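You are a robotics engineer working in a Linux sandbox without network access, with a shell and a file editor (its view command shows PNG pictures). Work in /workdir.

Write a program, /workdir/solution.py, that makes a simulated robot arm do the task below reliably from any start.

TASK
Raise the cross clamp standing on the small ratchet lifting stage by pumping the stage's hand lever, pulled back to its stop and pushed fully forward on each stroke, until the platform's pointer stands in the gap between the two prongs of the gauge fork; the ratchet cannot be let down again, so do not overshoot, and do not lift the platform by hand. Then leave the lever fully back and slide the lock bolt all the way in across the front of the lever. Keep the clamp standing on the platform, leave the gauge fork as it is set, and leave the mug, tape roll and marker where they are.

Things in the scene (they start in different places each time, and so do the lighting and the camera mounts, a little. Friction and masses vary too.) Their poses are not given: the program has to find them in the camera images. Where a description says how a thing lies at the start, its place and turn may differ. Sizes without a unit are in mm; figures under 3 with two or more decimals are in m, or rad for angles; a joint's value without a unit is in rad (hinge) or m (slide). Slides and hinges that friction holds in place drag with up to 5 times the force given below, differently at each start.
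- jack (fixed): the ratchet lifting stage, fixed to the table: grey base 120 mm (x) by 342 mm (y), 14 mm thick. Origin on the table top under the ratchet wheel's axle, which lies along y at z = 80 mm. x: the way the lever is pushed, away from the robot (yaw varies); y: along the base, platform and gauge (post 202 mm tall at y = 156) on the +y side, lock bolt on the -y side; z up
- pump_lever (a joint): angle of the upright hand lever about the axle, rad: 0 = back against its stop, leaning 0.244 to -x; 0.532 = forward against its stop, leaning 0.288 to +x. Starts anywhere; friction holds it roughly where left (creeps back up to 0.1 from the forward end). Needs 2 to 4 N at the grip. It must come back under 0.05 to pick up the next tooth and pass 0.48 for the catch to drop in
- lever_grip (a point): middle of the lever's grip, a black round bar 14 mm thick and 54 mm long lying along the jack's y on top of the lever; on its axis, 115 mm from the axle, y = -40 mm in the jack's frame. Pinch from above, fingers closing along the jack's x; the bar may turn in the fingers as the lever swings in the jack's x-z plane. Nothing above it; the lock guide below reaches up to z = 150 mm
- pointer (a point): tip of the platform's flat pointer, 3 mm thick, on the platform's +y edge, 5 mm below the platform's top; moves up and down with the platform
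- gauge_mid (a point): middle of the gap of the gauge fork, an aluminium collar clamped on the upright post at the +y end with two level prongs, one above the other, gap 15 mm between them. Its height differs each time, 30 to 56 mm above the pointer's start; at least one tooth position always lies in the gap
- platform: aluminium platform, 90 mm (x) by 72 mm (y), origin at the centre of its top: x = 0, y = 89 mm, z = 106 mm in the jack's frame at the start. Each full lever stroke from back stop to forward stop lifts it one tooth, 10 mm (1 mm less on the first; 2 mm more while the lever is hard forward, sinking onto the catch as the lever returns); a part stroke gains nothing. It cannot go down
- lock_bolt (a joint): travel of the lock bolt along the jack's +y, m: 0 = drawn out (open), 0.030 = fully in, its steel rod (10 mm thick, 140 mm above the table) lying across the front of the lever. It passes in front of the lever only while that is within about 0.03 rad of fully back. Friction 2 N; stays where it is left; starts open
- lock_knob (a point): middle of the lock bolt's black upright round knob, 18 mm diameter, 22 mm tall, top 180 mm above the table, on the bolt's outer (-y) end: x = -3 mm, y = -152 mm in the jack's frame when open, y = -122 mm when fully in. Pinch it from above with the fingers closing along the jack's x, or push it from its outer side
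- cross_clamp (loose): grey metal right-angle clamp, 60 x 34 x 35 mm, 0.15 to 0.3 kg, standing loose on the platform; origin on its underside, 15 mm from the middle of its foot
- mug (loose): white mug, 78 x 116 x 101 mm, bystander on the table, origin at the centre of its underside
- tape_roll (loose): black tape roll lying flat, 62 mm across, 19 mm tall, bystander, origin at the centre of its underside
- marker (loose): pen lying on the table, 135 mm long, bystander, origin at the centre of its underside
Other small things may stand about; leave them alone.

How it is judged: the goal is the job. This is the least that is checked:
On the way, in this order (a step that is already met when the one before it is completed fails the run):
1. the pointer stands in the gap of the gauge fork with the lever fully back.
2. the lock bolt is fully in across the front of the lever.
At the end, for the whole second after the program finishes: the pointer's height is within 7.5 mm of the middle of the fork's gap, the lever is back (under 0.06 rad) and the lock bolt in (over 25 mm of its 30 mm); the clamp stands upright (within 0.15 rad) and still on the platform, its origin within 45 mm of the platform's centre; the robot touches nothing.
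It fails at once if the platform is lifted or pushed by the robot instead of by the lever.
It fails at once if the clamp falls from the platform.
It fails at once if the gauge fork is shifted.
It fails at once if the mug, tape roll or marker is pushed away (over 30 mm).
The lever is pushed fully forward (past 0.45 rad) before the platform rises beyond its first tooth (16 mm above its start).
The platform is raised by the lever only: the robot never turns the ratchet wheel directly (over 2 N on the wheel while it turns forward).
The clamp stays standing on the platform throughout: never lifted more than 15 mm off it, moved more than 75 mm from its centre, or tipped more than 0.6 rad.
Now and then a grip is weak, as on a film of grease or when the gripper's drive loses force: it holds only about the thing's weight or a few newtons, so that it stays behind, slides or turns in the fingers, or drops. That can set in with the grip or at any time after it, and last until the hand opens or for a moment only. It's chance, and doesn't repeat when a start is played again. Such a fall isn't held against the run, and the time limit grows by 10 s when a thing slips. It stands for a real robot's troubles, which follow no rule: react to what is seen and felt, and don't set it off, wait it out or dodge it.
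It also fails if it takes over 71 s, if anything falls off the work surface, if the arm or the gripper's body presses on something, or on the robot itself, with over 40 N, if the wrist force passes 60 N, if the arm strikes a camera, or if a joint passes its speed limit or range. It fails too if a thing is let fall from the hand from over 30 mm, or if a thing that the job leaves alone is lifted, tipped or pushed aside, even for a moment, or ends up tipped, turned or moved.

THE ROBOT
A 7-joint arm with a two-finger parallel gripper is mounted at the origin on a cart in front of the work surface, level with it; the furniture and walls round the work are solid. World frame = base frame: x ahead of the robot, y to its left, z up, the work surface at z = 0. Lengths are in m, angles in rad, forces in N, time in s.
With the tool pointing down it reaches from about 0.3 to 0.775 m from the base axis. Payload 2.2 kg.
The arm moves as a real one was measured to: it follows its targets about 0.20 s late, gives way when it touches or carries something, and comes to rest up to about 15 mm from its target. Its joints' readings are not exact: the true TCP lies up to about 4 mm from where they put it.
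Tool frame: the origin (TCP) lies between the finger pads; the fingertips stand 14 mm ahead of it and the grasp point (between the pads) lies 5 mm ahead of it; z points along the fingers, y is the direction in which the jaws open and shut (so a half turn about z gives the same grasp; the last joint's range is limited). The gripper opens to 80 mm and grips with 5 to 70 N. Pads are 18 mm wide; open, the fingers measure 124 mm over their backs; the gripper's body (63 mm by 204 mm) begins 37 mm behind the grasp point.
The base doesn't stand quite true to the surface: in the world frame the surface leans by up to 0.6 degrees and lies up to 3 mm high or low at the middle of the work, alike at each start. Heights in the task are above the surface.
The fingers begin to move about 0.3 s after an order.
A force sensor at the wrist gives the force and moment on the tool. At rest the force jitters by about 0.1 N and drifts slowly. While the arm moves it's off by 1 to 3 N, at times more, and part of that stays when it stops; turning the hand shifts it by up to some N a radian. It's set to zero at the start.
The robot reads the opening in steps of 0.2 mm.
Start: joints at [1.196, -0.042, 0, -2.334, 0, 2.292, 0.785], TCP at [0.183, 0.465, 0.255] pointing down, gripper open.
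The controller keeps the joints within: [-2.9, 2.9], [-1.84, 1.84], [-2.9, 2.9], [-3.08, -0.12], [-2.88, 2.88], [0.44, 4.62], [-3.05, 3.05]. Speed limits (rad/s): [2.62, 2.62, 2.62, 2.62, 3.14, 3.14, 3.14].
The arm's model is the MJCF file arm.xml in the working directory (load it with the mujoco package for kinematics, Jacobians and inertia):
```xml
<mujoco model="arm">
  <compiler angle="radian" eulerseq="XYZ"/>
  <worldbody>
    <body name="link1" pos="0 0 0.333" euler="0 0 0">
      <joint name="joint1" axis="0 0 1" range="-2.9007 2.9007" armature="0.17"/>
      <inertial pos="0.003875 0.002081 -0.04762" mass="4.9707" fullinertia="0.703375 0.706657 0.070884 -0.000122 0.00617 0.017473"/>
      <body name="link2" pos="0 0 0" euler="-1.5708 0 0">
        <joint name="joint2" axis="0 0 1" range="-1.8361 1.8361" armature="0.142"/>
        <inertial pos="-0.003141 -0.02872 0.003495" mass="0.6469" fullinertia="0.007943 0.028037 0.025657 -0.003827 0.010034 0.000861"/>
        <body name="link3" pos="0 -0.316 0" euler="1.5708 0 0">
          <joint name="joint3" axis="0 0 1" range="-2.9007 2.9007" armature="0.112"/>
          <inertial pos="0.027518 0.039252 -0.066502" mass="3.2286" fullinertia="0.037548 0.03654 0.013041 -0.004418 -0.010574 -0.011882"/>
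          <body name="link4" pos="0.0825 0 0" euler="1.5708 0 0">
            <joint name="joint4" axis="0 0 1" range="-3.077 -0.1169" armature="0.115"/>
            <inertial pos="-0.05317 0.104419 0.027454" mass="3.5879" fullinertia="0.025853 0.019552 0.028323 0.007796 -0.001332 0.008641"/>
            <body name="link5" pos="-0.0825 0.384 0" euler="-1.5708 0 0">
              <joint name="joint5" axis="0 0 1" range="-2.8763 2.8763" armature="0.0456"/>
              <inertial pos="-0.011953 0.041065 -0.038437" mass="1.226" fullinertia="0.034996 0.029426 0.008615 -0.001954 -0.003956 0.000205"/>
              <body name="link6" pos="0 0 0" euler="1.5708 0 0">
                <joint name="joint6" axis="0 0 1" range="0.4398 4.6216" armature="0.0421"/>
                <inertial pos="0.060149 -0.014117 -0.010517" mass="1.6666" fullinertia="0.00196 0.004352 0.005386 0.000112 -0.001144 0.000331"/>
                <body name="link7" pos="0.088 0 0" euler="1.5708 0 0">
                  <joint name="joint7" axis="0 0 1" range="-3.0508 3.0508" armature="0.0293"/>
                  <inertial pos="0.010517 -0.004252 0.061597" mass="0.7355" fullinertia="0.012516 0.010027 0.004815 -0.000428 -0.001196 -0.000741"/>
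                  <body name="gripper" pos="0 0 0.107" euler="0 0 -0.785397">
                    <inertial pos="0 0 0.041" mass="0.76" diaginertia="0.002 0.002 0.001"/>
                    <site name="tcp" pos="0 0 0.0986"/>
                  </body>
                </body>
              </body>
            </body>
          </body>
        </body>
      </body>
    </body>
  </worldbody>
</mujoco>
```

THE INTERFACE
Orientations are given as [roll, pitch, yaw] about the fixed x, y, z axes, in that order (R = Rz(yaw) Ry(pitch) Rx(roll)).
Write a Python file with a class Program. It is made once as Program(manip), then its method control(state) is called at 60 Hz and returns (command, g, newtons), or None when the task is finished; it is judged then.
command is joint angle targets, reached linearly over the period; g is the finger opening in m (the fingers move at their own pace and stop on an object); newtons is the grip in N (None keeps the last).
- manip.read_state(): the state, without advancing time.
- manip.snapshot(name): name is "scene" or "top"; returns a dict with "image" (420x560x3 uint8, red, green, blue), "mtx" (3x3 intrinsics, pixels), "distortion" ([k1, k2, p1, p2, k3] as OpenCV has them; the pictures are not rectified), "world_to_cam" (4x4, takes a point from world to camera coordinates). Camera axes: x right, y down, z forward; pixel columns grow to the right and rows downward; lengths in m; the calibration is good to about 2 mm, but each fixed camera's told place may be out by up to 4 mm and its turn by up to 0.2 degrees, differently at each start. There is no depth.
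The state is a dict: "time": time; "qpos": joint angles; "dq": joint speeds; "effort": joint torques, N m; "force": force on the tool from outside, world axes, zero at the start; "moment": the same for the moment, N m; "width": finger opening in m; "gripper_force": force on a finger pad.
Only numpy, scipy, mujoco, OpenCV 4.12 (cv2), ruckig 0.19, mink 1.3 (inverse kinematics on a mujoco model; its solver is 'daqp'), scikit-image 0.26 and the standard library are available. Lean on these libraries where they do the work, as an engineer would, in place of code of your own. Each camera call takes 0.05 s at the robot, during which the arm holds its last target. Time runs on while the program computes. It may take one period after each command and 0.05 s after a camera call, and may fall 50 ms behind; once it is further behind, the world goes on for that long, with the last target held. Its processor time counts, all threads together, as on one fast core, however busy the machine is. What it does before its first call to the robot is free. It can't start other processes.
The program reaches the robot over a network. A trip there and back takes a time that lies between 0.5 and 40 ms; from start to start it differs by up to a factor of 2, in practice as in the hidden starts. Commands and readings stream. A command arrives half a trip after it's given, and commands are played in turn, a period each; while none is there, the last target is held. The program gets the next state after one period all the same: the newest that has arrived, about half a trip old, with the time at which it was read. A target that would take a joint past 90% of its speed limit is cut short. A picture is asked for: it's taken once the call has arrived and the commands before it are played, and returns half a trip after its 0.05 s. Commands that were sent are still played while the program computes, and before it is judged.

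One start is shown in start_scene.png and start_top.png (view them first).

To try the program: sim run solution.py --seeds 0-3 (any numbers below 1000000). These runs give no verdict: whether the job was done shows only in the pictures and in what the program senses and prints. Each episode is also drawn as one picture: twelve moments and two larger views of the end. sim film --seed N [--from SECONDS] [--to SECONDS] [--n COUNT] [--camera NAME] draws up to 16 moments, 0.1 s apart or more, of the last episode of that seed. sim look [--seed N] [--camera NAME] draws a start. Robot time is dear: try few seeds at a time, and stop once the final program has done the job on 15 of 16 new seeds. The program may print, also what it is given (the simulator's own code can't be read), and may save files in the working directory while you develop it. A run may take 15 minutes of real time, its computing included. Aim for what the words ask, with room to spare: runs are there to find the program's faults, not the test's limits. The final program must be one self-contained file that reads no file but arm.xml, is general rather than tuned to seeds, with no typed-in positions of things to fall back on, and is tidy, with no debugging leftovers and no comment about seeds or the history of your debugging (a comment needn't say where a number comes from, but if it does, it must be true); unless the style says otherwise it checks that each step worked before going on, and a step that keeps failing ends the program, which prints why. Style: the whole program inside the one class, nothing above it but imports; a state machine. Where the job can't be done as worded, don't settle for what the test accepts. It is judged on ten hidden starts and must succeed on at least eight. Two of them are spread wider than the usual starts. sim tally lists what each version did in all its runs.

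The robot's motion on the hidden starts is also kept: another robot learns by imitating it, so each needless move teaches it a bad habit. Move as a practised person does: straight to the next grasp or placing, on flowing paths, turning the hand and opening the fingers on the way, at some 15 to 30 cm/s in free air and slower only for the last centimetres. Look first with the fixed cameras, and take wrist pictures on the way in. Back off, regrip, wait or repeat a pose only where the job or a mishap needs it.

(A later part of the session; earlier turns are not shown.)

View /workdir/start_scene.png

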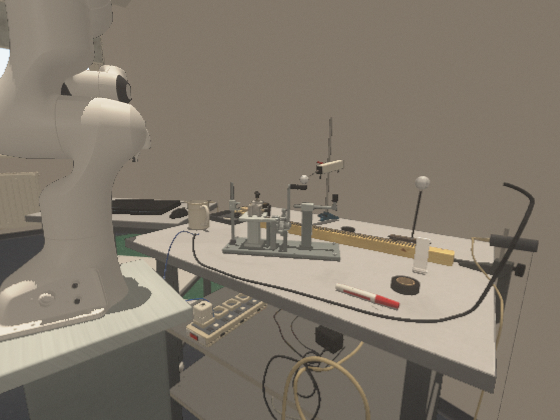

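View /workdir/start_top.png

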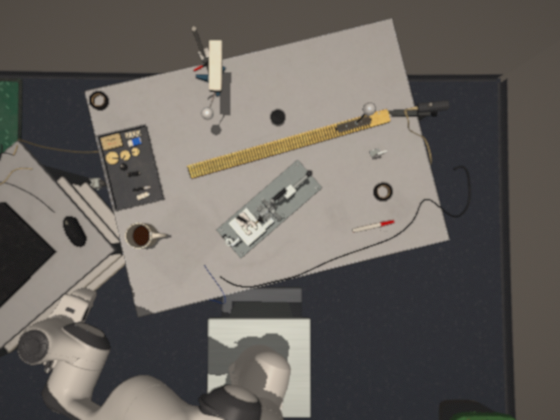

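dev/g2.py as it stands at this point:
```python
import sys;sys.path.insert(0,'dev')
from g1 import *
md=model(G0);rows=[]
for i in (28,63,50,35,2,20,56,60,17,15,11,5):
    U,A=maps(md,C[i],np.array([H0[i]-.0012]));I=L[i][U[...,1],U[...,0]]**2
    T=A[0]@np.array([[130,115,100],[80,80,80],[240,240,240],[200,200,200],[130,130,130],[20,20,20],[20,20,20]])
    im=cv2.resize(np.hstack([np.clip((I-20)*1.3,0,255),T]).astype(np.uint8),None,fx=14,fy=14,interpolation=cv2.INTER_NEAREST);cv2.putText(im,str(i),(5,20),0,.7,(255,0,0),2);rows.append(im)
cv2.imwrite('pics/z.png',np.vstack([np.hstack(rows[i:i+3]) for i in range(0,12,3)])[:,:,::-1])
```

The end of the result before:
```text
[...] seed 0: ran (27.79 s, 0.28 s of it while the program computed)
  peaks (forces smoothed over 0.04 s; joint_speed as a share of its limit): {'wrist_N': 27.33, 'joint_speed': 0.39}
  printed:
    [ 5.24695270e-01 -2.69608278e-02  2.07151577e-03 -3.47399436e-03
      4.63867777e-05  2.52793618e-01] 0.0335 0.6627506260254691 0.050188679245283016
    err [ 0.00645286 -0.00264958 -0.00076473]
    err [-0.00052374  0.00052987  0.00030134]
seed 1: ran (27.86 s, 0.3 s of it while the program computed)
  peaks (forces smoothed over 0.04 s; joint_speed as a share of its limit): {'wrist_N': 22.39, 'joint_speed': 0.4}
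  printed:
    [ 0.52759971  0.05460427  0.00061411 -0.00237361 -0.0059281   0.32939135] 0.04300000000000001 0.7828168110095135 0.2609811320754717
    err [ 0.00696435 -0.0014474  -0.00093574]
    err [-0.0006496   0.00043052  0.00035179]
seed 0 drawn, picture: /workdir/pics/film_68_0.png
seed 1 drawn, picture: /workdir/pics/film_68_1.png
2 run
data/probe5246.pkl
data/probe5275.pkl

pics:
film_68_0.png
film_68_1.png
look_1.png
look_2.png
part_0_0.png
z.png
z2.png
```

```bash
cd /workdir; python -c "import matplotlib" ; cat > dev/plot.py <<'E'
import pickle,sys,cv2,numpy as np
from scipy.spatial.transform import Rotation
def plot(files,t0=0,t1=99):
  ims=[]
  for f in files:
    log,fit,_=pickle.load(open(f,'rb'));log=[l for l in log if t0<=l['time']<=t1];Rj=Rotation.from_euler('xyz',fit[3:6]).as_matrix();g=lambda k:np.array([l[k] for l in log]);t=g('time')
    p=(g('p')-fit[:3])@Rj*1000;r=(g('ref')-fit[:3])@Rj*1000;F=g('force')@Rj
    for name,ys,lo,hi in (('x ref/meas',[r[:,0],p[:,0]],-60,60),('y+40, z-190 ref/meas',[r[:,1]+40,p[:,1]+40,r[:,2]-190,p[:,2]-190],-20,20),('F xyz',F.T,-30,30),('width, gripF',[g('width')*1000,g('gripper_force')],0,60)):
        H=220;im=np.full((H,1800,3),255,np.uint8);X=lambda t_:((t_-t[0])/(t[-1]-t[0])*1799).astype(int)
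        for s in np.arange(np.ceil(t[0]),t[-1]):x=int(X(s));im[:,x]=225;cv2.putText(im,str(int(s)),(x,H-3),0,.4,(0,0,0))
        for v in np.linspace(lo,hi,7 if hi!=20 else 9):y=int((hi-v)/(hi-lo)*(H-1));im[y]=215;cv2.putText(im,f'{v:.0f}',(0,y),0,.4,(0,0,0))
        for y,c in zip(ys,((0,0,220),(0,150,0),(220,0,0),(0,0,0))):cv2.polylines(im,[np.c_[X(t),np.clip((hi-y)/(hi-lo)*(H-1),-5,H+5)].astype(np.int32)],0,c,1,16)
        cv2.putText(im,name,(40,15),0,.5,(0,0,0));im[-1]=0
        if name[0]=='w':
            tg=g('tag')
            for n,i in enumerate(np.flatnonzero(tg[1:]!=tg[:-1])+1):x=int(X(t[i]));im[:,x]=(0,160,255);cv2.putText(im,tg[i],(x,30+12*(n%4)),0,.4,(0,0,0))
        ims.append(im)
  cv2.imwrite('pics/z.png',np.vstack(ims))
plot(sys.argv[3:],float(sys.argv[1]),float(sys.argv[2]))
E
python dev/plot.py 0 99 data/probe*
```

View /workdir/pics/z.png

View /workdir/pics/film_68_0.png

```text
Traceback (most recent call last):
  File "<string>", line 1, in <module>
    import matplotlib
ModuleNotFoundError: No module named 'matplotlib'
```

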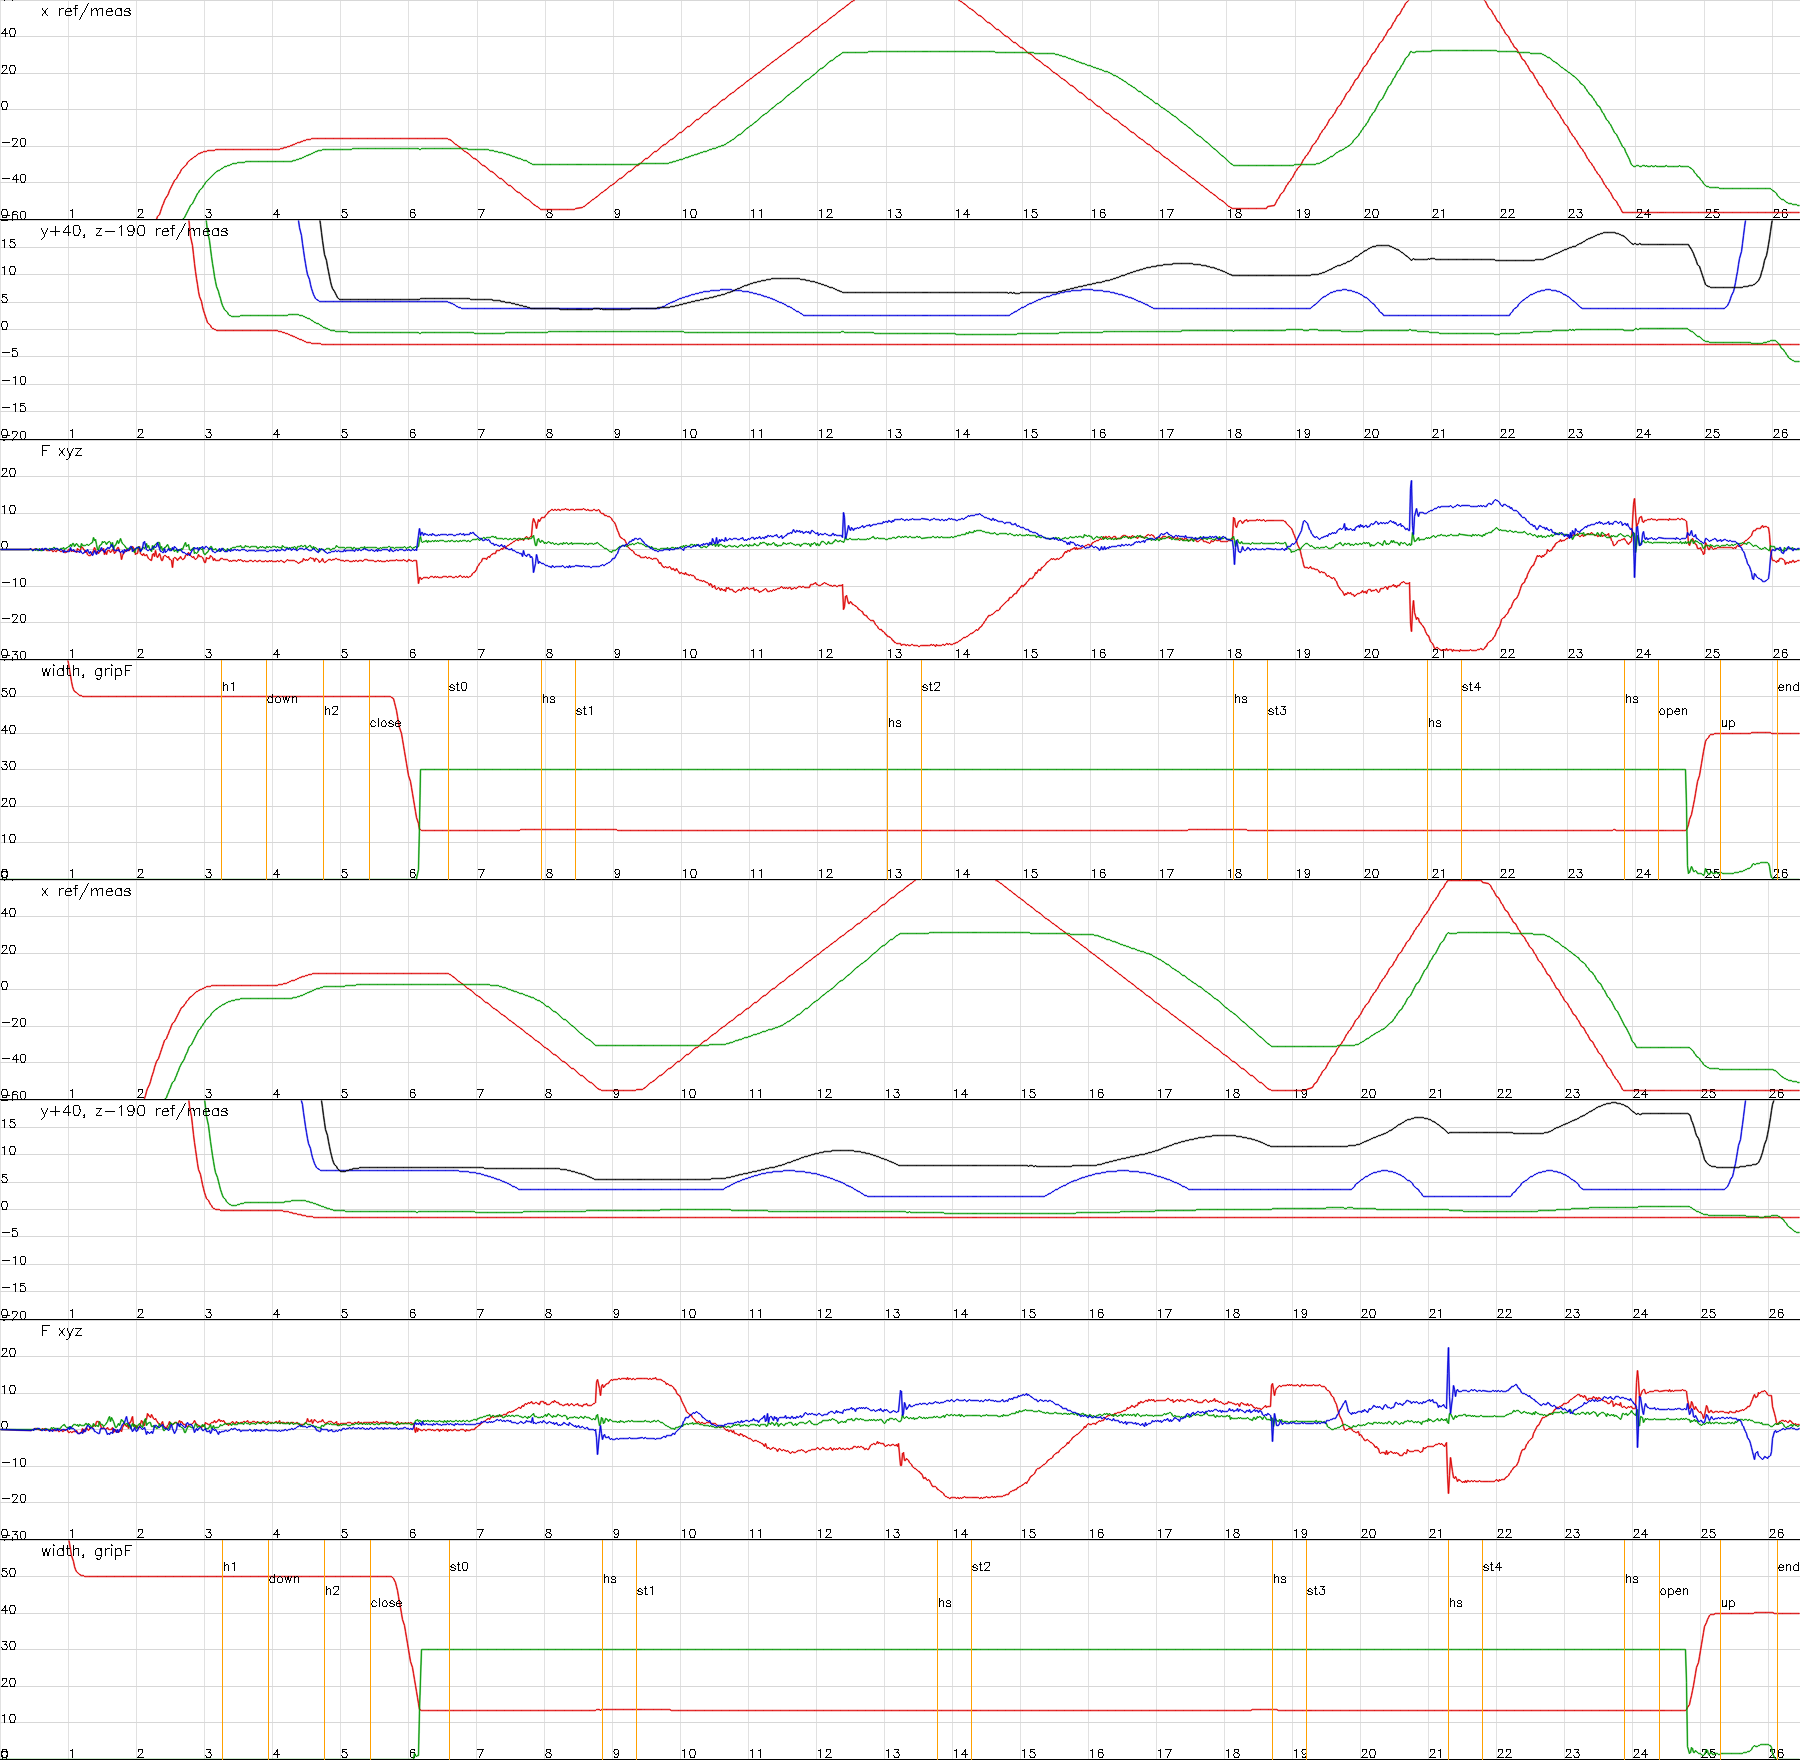

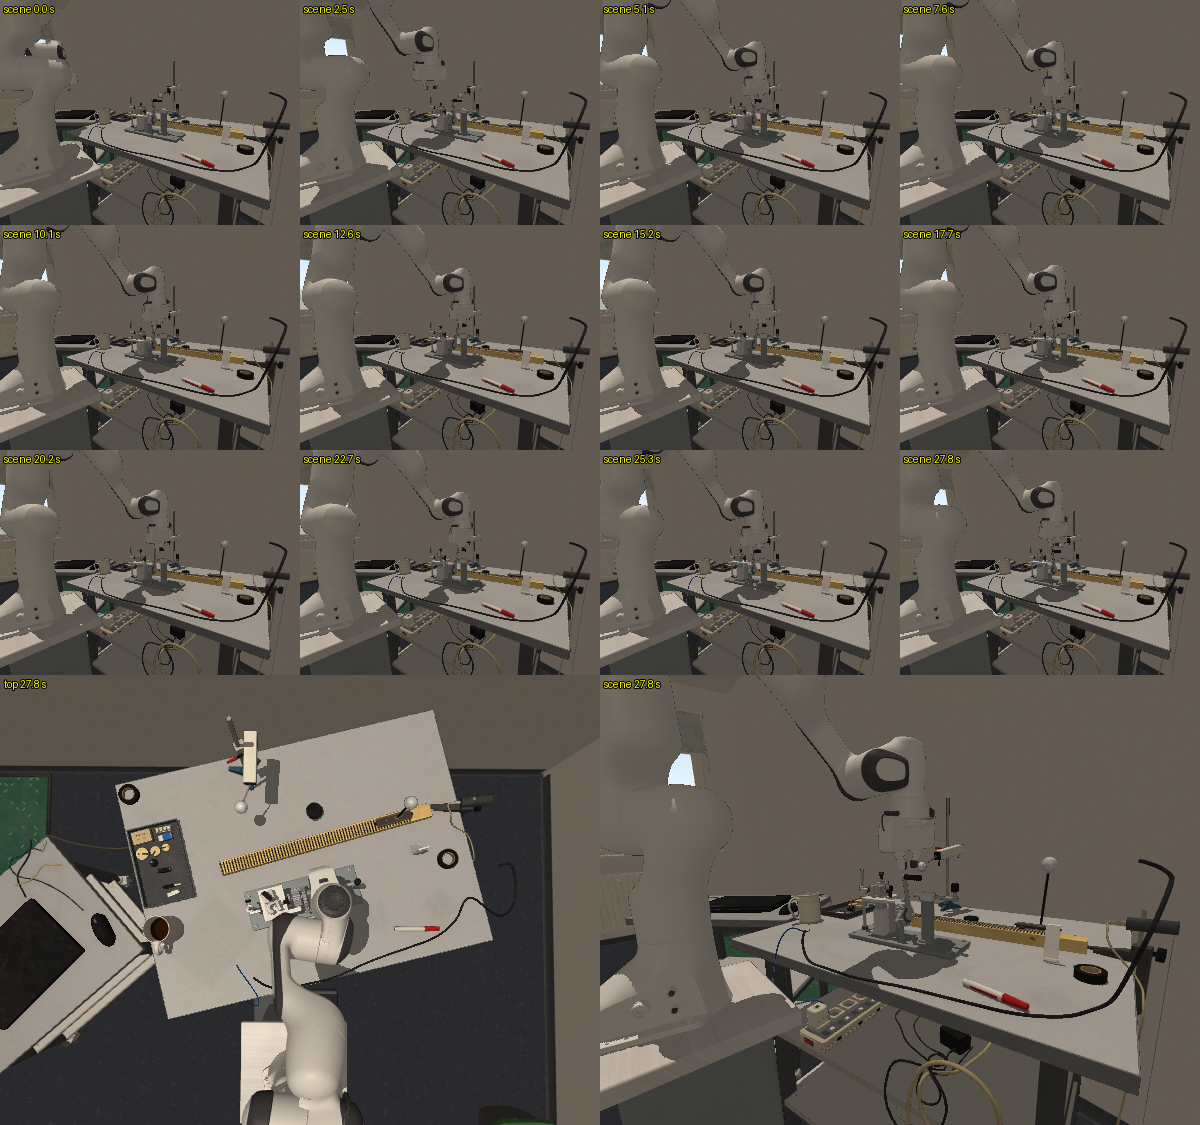

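```bash
cd /workdir; export OMP_NUM_THREADS=1 OPENBLAS_NUM_THREADS=1
cat > dev/ident.py <<'E'
import pickle,glob,numpy as np,mujoco
np.set_printoptions(suppress=True,precision=3,linewidth=200)
m=mujoco.MjModel.from_xml_path('arm.xml');d=mujoco.MjData(m)
for f in glob.glob('data/probe*'):
    log,fit,_=pickle.load(open(f,'rb'));g=lambda k:np.array([l[k] for l in log]);t=g('time');q=g('qpos');dq=g('dq');c=g('cmd');ef=g('effort');F=g('force');M=g('moment')
    G=[];X=[];I=[];ddq=np.gradient(np.array([np.convolve(x,np.ones(7)/7,'same') for x in dq.T]).T,1/60,axis=0)
    for i in range(len(t)):
        d.qpos[:]=q[i];mujoco.mj_forward(m,d);G.append(d.qfrc_bias.copy());jp=np.zeros((3,7));jr=jp.copy();mujoco.mj_jacSite(m,d,jp,jr,0);X.append(jp.T@F[i]+jr.T@M[i]);o=np.zeros(7);mujoco.mj_mulM(m,d,o,ddq[i]);I.append(o)
    G=np.array(G);X=np.array(X);I=np.array(I);print(f,np.unique(np.diff(t).round(3)),q[400])
    for j in range(7):
        best=None
        for dl in np.arange(0,.25,.01):
            cj=np.interp(t-dl,t,c[:,j]);A=np.c_[dq[:,j],np.tanh(dq[:,j]/.01),I[:,j]-X[:,j],np.ones(len(t))];y=cj-q[:,j]
            s=np.linalg.lstsq(A,y,rcond=None)[0];r=np.std(A@s-y)
            if best is None or r<best[0]:best=(r,dl,s)
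        r,dl,s=best;cj=np.interp(t-dl,t,c[:,j]);A=np.c_[cj-q[:,j],-dq[:,j],np.ones(len(t))];y=(ef-G)[:,j];s2=np.linalg.lstsq(A,y,rcond=None)[0]
        print(j,'res',round(r,4),'delay',round(dl,2),'lag',s[0].round(3),'fric rad',s[1].round(4),'K',(1/s[2]).round(),'off',s[3].round(4),'| eff',s2,np.std(A@s2-y).round(2))
    d.qpos[:]=q[400];mujoco.mj_forward(m,d);mujoco.mj_jacSite(m,d,jp,jr,0);print(jp)
E
python dev/ident.py
python - <<'E'
import pickle,glob,numpy as np,cv2
R=[]
for f in glob.glob('data/probe*'):
    _,_,p=pickle.load(open(f,'rb'));R.append(np.vstack([np.hstack([cv2.resize(p[k]['image'][150:270,210:345],None,fx=4,fy=4,interpolation=cv2.INTER_CUBIC) for k in ks]) for ks in ((0,1,2),(3,5,6))]))
cv2.imwrite('pics/z.png',np.vstack(R)[:,:,::-1])
E
```

View /workdir/pics/z.png

```text
data/probe5246.pkl [0.017 0.092 0.1   0.433] [ 0.363  0.127 -0.497 -2.308  0.061  2.407 -1.211]
0 res 0.0069 delay 0.24 lag -0.037 fric rad 0.0137 K -2137.0 off -0.0046 | eff [-9.037  2.314 -0.606] 1.26
1 res 0.0245 delay 0.19 lag 0.135 fric rad 0.0131 K -109.0 off 0.0127 | eff [23.477  2.492  0.272] 1.07
2 res 0.0065 delay 0.16 lag 0.036 fric rad 0.0144 K 176.0 off 0.0033 | eff [110.86    7.973  -0.457] 0.71
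3 res 0.0087 delay 0.17 lag 0.121 fric rad 0.0155 K 131.0 off -0.0083 | eff [78.271 10.403 -0.401] 0.83
4 res 0.0147 delay 0.13 lag 0.105 fric rad 0.0244 K 64.0 off 0.0052 | eff [40.235  3.999 -0.028] 0.16
5 res 0.0095 delay 0.15 lag 0.072 fric rad 0.0199 K 162.0 off 0.0022 | eff [53.747 10.78  -0.228] 0.72
6 res 0.0138 delay 0.11 lag 0.11 fric rad 0.0204 K 34.0 off -0.0063 | eff [14.554  1.525  0.067] 0.12
[[ 0.071 -0.126  0.065  0.439  0.013  0.204  0.   ]
 [ 0.514 -0.048  0.525 -0.033  0.071 -0.034  0.   ]
 [-0.    -0.455 -0.031  0.401 -0.001  0.086 -0.   ]]
data/probe5275.pkl [0.017 0.092 0.458] [ 0.403  0.18  -0.37  -2.228  0.067  2.389 -1.122]
0 res 0.0067 delay 0.24 lag -0.039 fric rad 0.0131 K -692.0 off -0.0062 | eff [-10.328   1.612  -0.47 ] 0.81
1 res 0.0236 delay 0.15 lag 0.134 fric rad 0.0236 K -204.0 off 0.0155 | eff [26.194  4.839  0.565] 1.17
2 res 0.0059 delay 0.15 lag 0.054 fric rad 0.0128 K 143.0 off 0.0122 | eff [95.96   7.41  -0.296] 0.5
3 res 0.0096 delay 0.18 lag 0.108 fric rad 0.0163 K 131.0 off 0.0084 | eff [77.529  8.614 -0.633] 0.92
4 res 0.0161 delay 0.1 lag 0.138 fric rad 0.0252 K 51.0 off 0.0103 | eff [40.898  5.289 -0.045] 0.16
5 res 0.0093 delay 0.19 lag 0.067 fric rad 0.017 K 175.0 off 0.0079 | eff [52.96  10.141 -0.34 ] 0.73
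6 res 0.0126 delay 0.24 lag -0.019 fric rad 0.0191 K 57.0 off -0.0049 | eff [14.271 -0.37   0.046] 0.14
[[-0.017 -0.124 -0.026  0.431  0.001  0.206  0.   ]
 [ 0.542 -0.053  0.555  0.043  0.076 -0.001  0.   ]
 [ 0.    -0.505 -0.035  0.407 -0.001  0.087  0.   ]]
```

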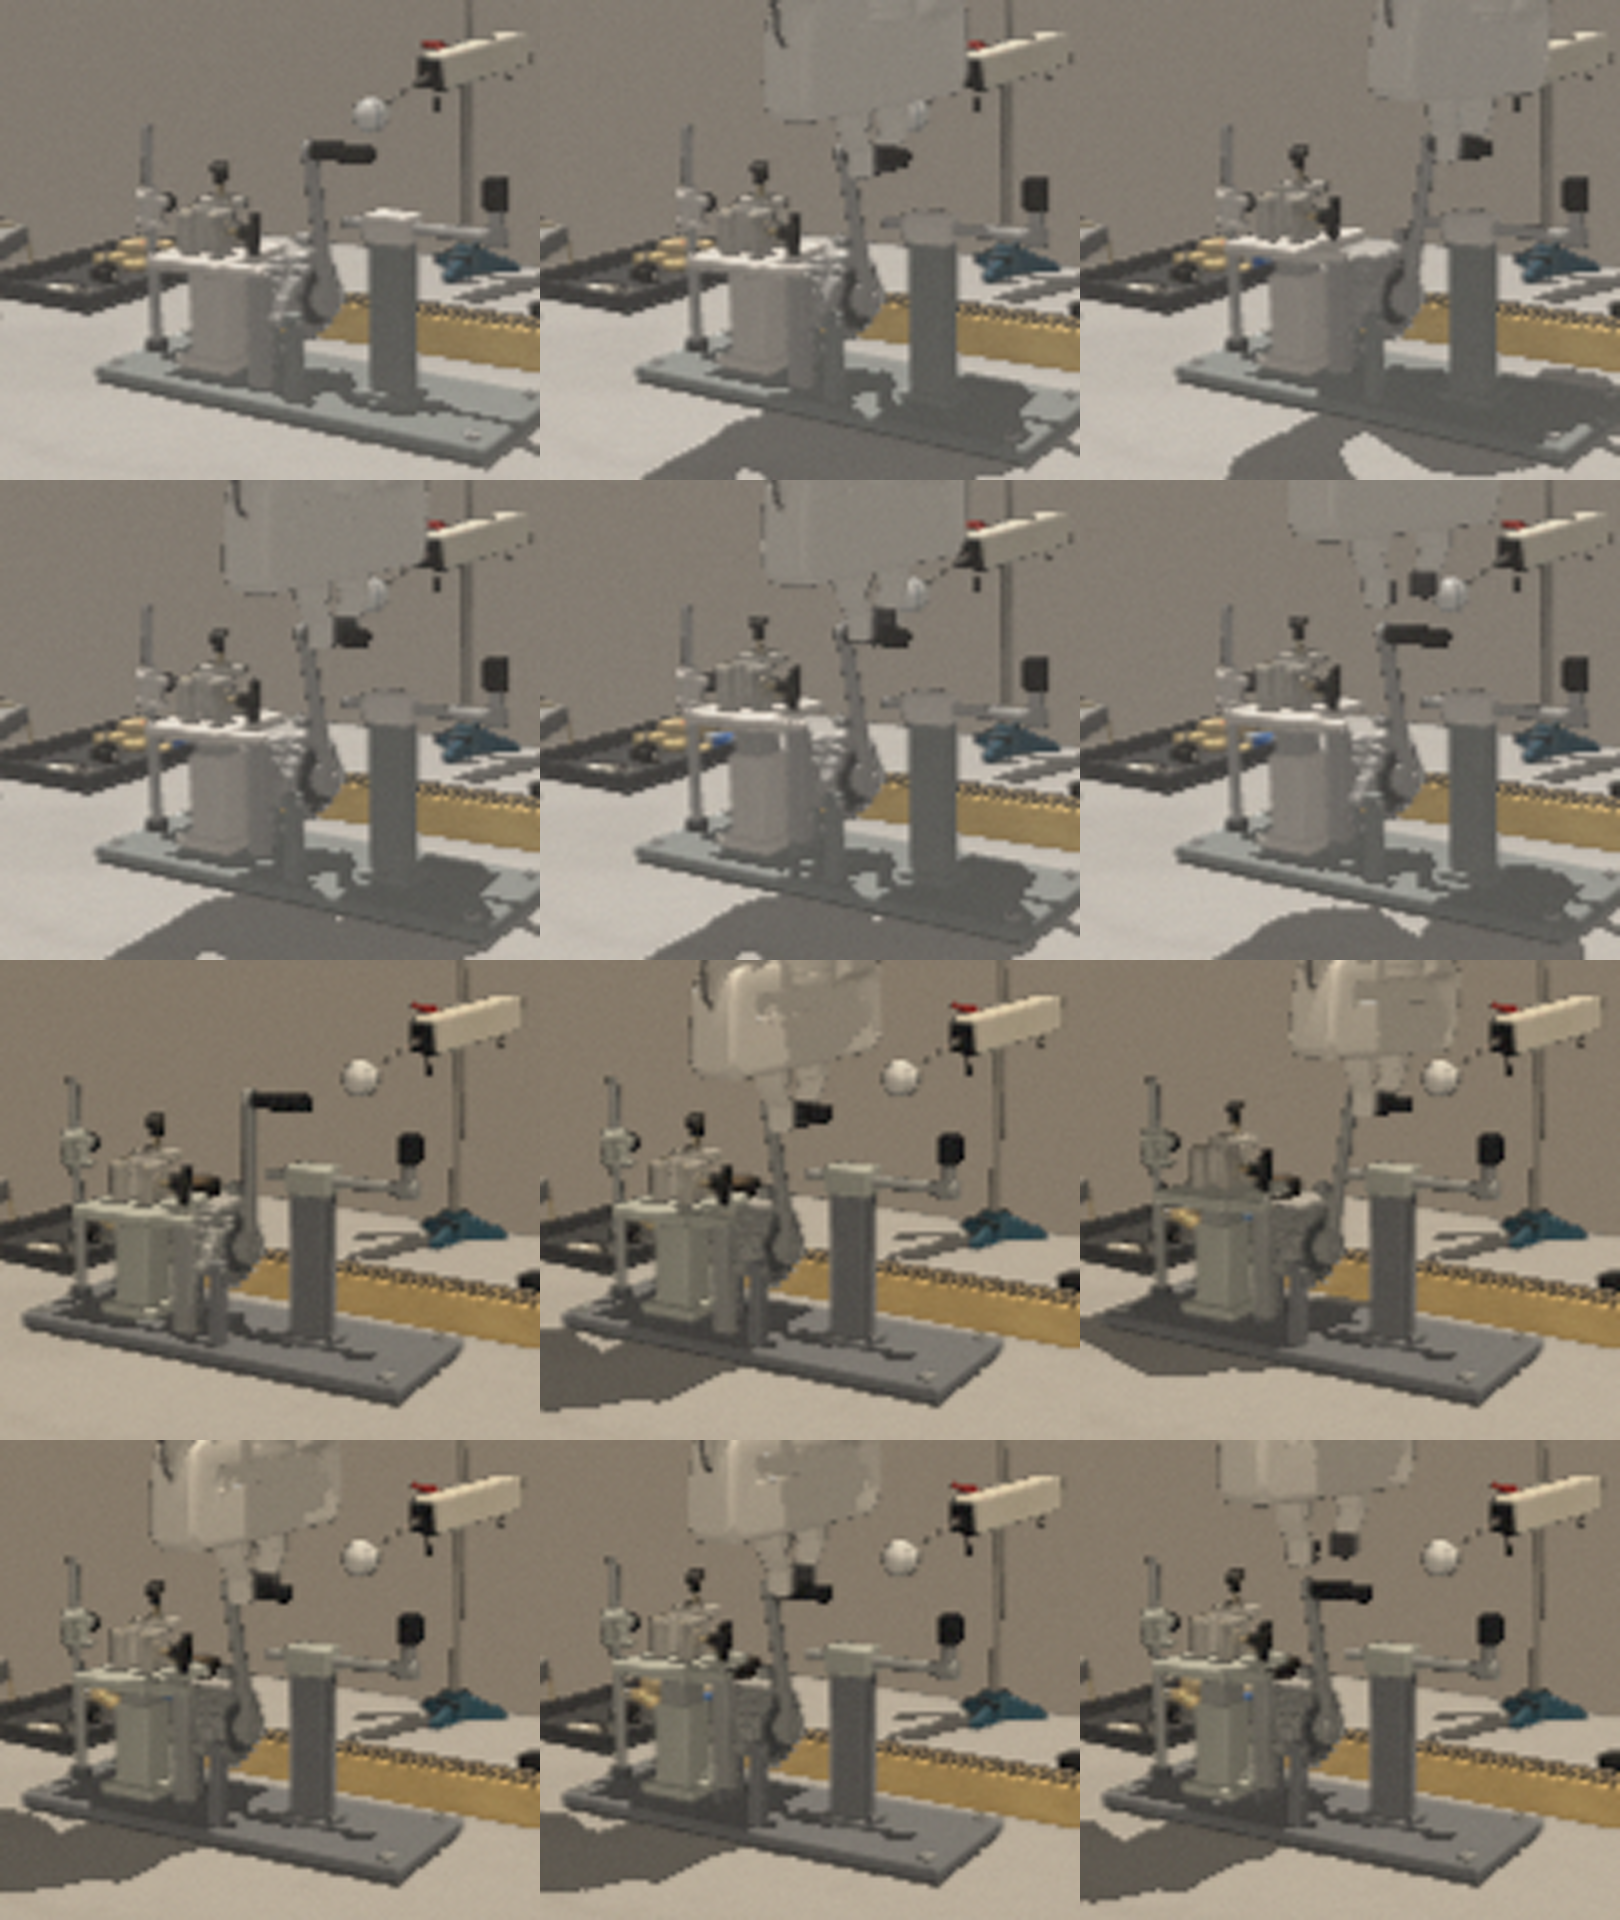

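```bash
cd /workdir; export OMP_NUM_THREADS=1 OPENBLAS_NUM_THREADS=1
cat > dev/ident.py <<'E'
import pickle,glob,numpy as np,mujoco
np.set_printoptions(suppress=True,precision=2,linewidth=200)
m=mujoco.MjModel.from_xml_path('arm.xml');d=mujoco.MjData(m)
for f in glob.glob('data/probe*'):
    log,fit,_=pickle.load(open(f,'rb'));g=lambda k:np.array([l[k] for l in log]);t=g('time');q=g('qpos');dq=g('dq');c=g('cmd');ef=g('effort');F=g('force');M=g('moment')
    for back in (0,.0986):
      G=[];J=[]
      for i in range(len(t)):
        d.qpos[:]=q[i];mujoco.mj_forward(m,d);G.append(d.qfrc_bias.copy());jp=np.zeros((3,7));jr=jp.copy();mujoco.mj_jac(m,d,jp,jr,d.site_xpos[0]-back*d.site_xmat[0].reshape(3,3)[:,2],m.nbody-1);J.append(np.r_[jp,jr])
      G=np.array(G);J=np.array(J);JP=J[:,:3].transpose(0,2,1)@J[:,:3];JR=J[:,3:].transpose(0,2,1)@J[:,3:];best=None
      for dl in np.arange(0,.2,.01):
        e=np.array([np.interp(t-dl,t,x) for x in c.T]).T-q;I=np.eye(7)
        A=np.concatenate([e[:,None]*I,(JP@e[...,None]),(JR@e[...,None]),-dq[:,None]*I,-JP@dq[...,None],-JR@dq[...,None],I+0*e[:,None],np.tanh(dq/.01)[:,None]*I],2)[5:].reshape(-1,32)
        y=(ef-G)[5:].ravel();s=np.linalg.lstsq(A,y,rcond=None)[0];r=np.std(A@s-y)
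        if best is None or r<best[0]:best=(r,dl,s)
      r,dl,s=best;print(back,round(r,3),dl,'K',s[:9],'D',s[9:18],'off',s[18:25],'fr',s[25:],sep='  ')
    K=np.diag(s[:7])+s[7]*JP[400]+s[8]*JR[400]
    d.qpos[:]=q[400];mujoco.mj_forward(m,d);mujoco.mj_jacSite(m,d,jp,jr,0);print(1000*jp@np.linalg.inv(K)@jp.T)
    # friction: drive torque + external torque vs sign of speed
    X=[]
    for i in range(len(t)):
        d.qpos[:]=q[i];mujoco.mj_forward(m,d);mujoco.mj_jacSite(m,d,jp,jr,0);X.append(jp.T@F[i]+jr.T@M[i])
    y=ef-G+np.array(X)
    print([ (y[dq[:,j]>.02,j].mean().round(2).item(),y[dq[:,j]<-.02,j].mean().round(2).item()) for j in range(7)])
E
python dev/ident.py 2>&1 | grep -v -i warn
```

```text
0  0.162  0.11  K  [ 45.08  40.77  59.53  15.95  30.95  14.9   12.09 346.01   5.43]  D  [ 5.64  8.88  6.92  5.58  3.44  3.63  1.64 34.74 -0.03]  off  [-0.1  -0.23 -0.17 -0.17  0.04  0.06  0.04]  fr  [-0.19  0.03 -0.13  0.24  0.12  0.49  0.08]
0.0986  0.044  0.12  K  [ 40.38  30.03  52.24  24.95  34.87  24.63   9.78 397.1   15.42]  D  [ 4.66  7.58  5.88  5.75  3.41  2.21  1.15 34.45  1.89]  off  [ 0.04 -0.19 -0.02 -0.08 -0.05  0.01 -0.01]  fr  [-0.03  0.02 -0.04  0.02  0.01  0.02  0.  ]
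[[ 1.78 -0.01  0.65]
 [-0.01  2.2   0.02]
 [ 0.65  0.02  1.74]]
[(0.55, -0.87), (2.23, -2.04), (0.48, -0.46), (-1.84, -1.63), (0.86, -0.94), (0.3, -2.65), (0.39, -0.39)]
0  0.152  0.11  K  [ 44.71  41.57  55.61  17.71  32.96  14.5   11.58 330.39   7.54]  D  [ 5.4   8.83  6.79  5.65  3.82  3.03  1.59 32.54  0.44]  off  [-0.05 -0.16 -0.1  -0.2   0.01  0.05  0.02]  fr  [-0.23 -0.01  0.01  0.22  0.07  0.43  0.07]
0.0986  0.043  0.12  K  [ 39.73  29.86  51.8   25.06  34.87  24.85   9.89 397.54  15.23]  D  [ 4.62  7.56  5.84  5.78  3.42  2.21  1.16 34.55  1.85]  off  [ 0.08 -0.18  0.02 -0.09 -0.05  0.   -0.01]  fr  [-0.01  0.02 -0.03  0.02  0.01  0.01  0.  ]
[[ 1.8  -0.06  0.58]
 [-0.06  2.24  0.1 ]
 [ 0.58  0.1   1.83]]
[(1.99, 0.33), (1.21, -2.89), (1.91, 0.69), (0.42, 0.39), (1.16, -0.9), (1.43, -1.52), (0.42, -0.38)]
```

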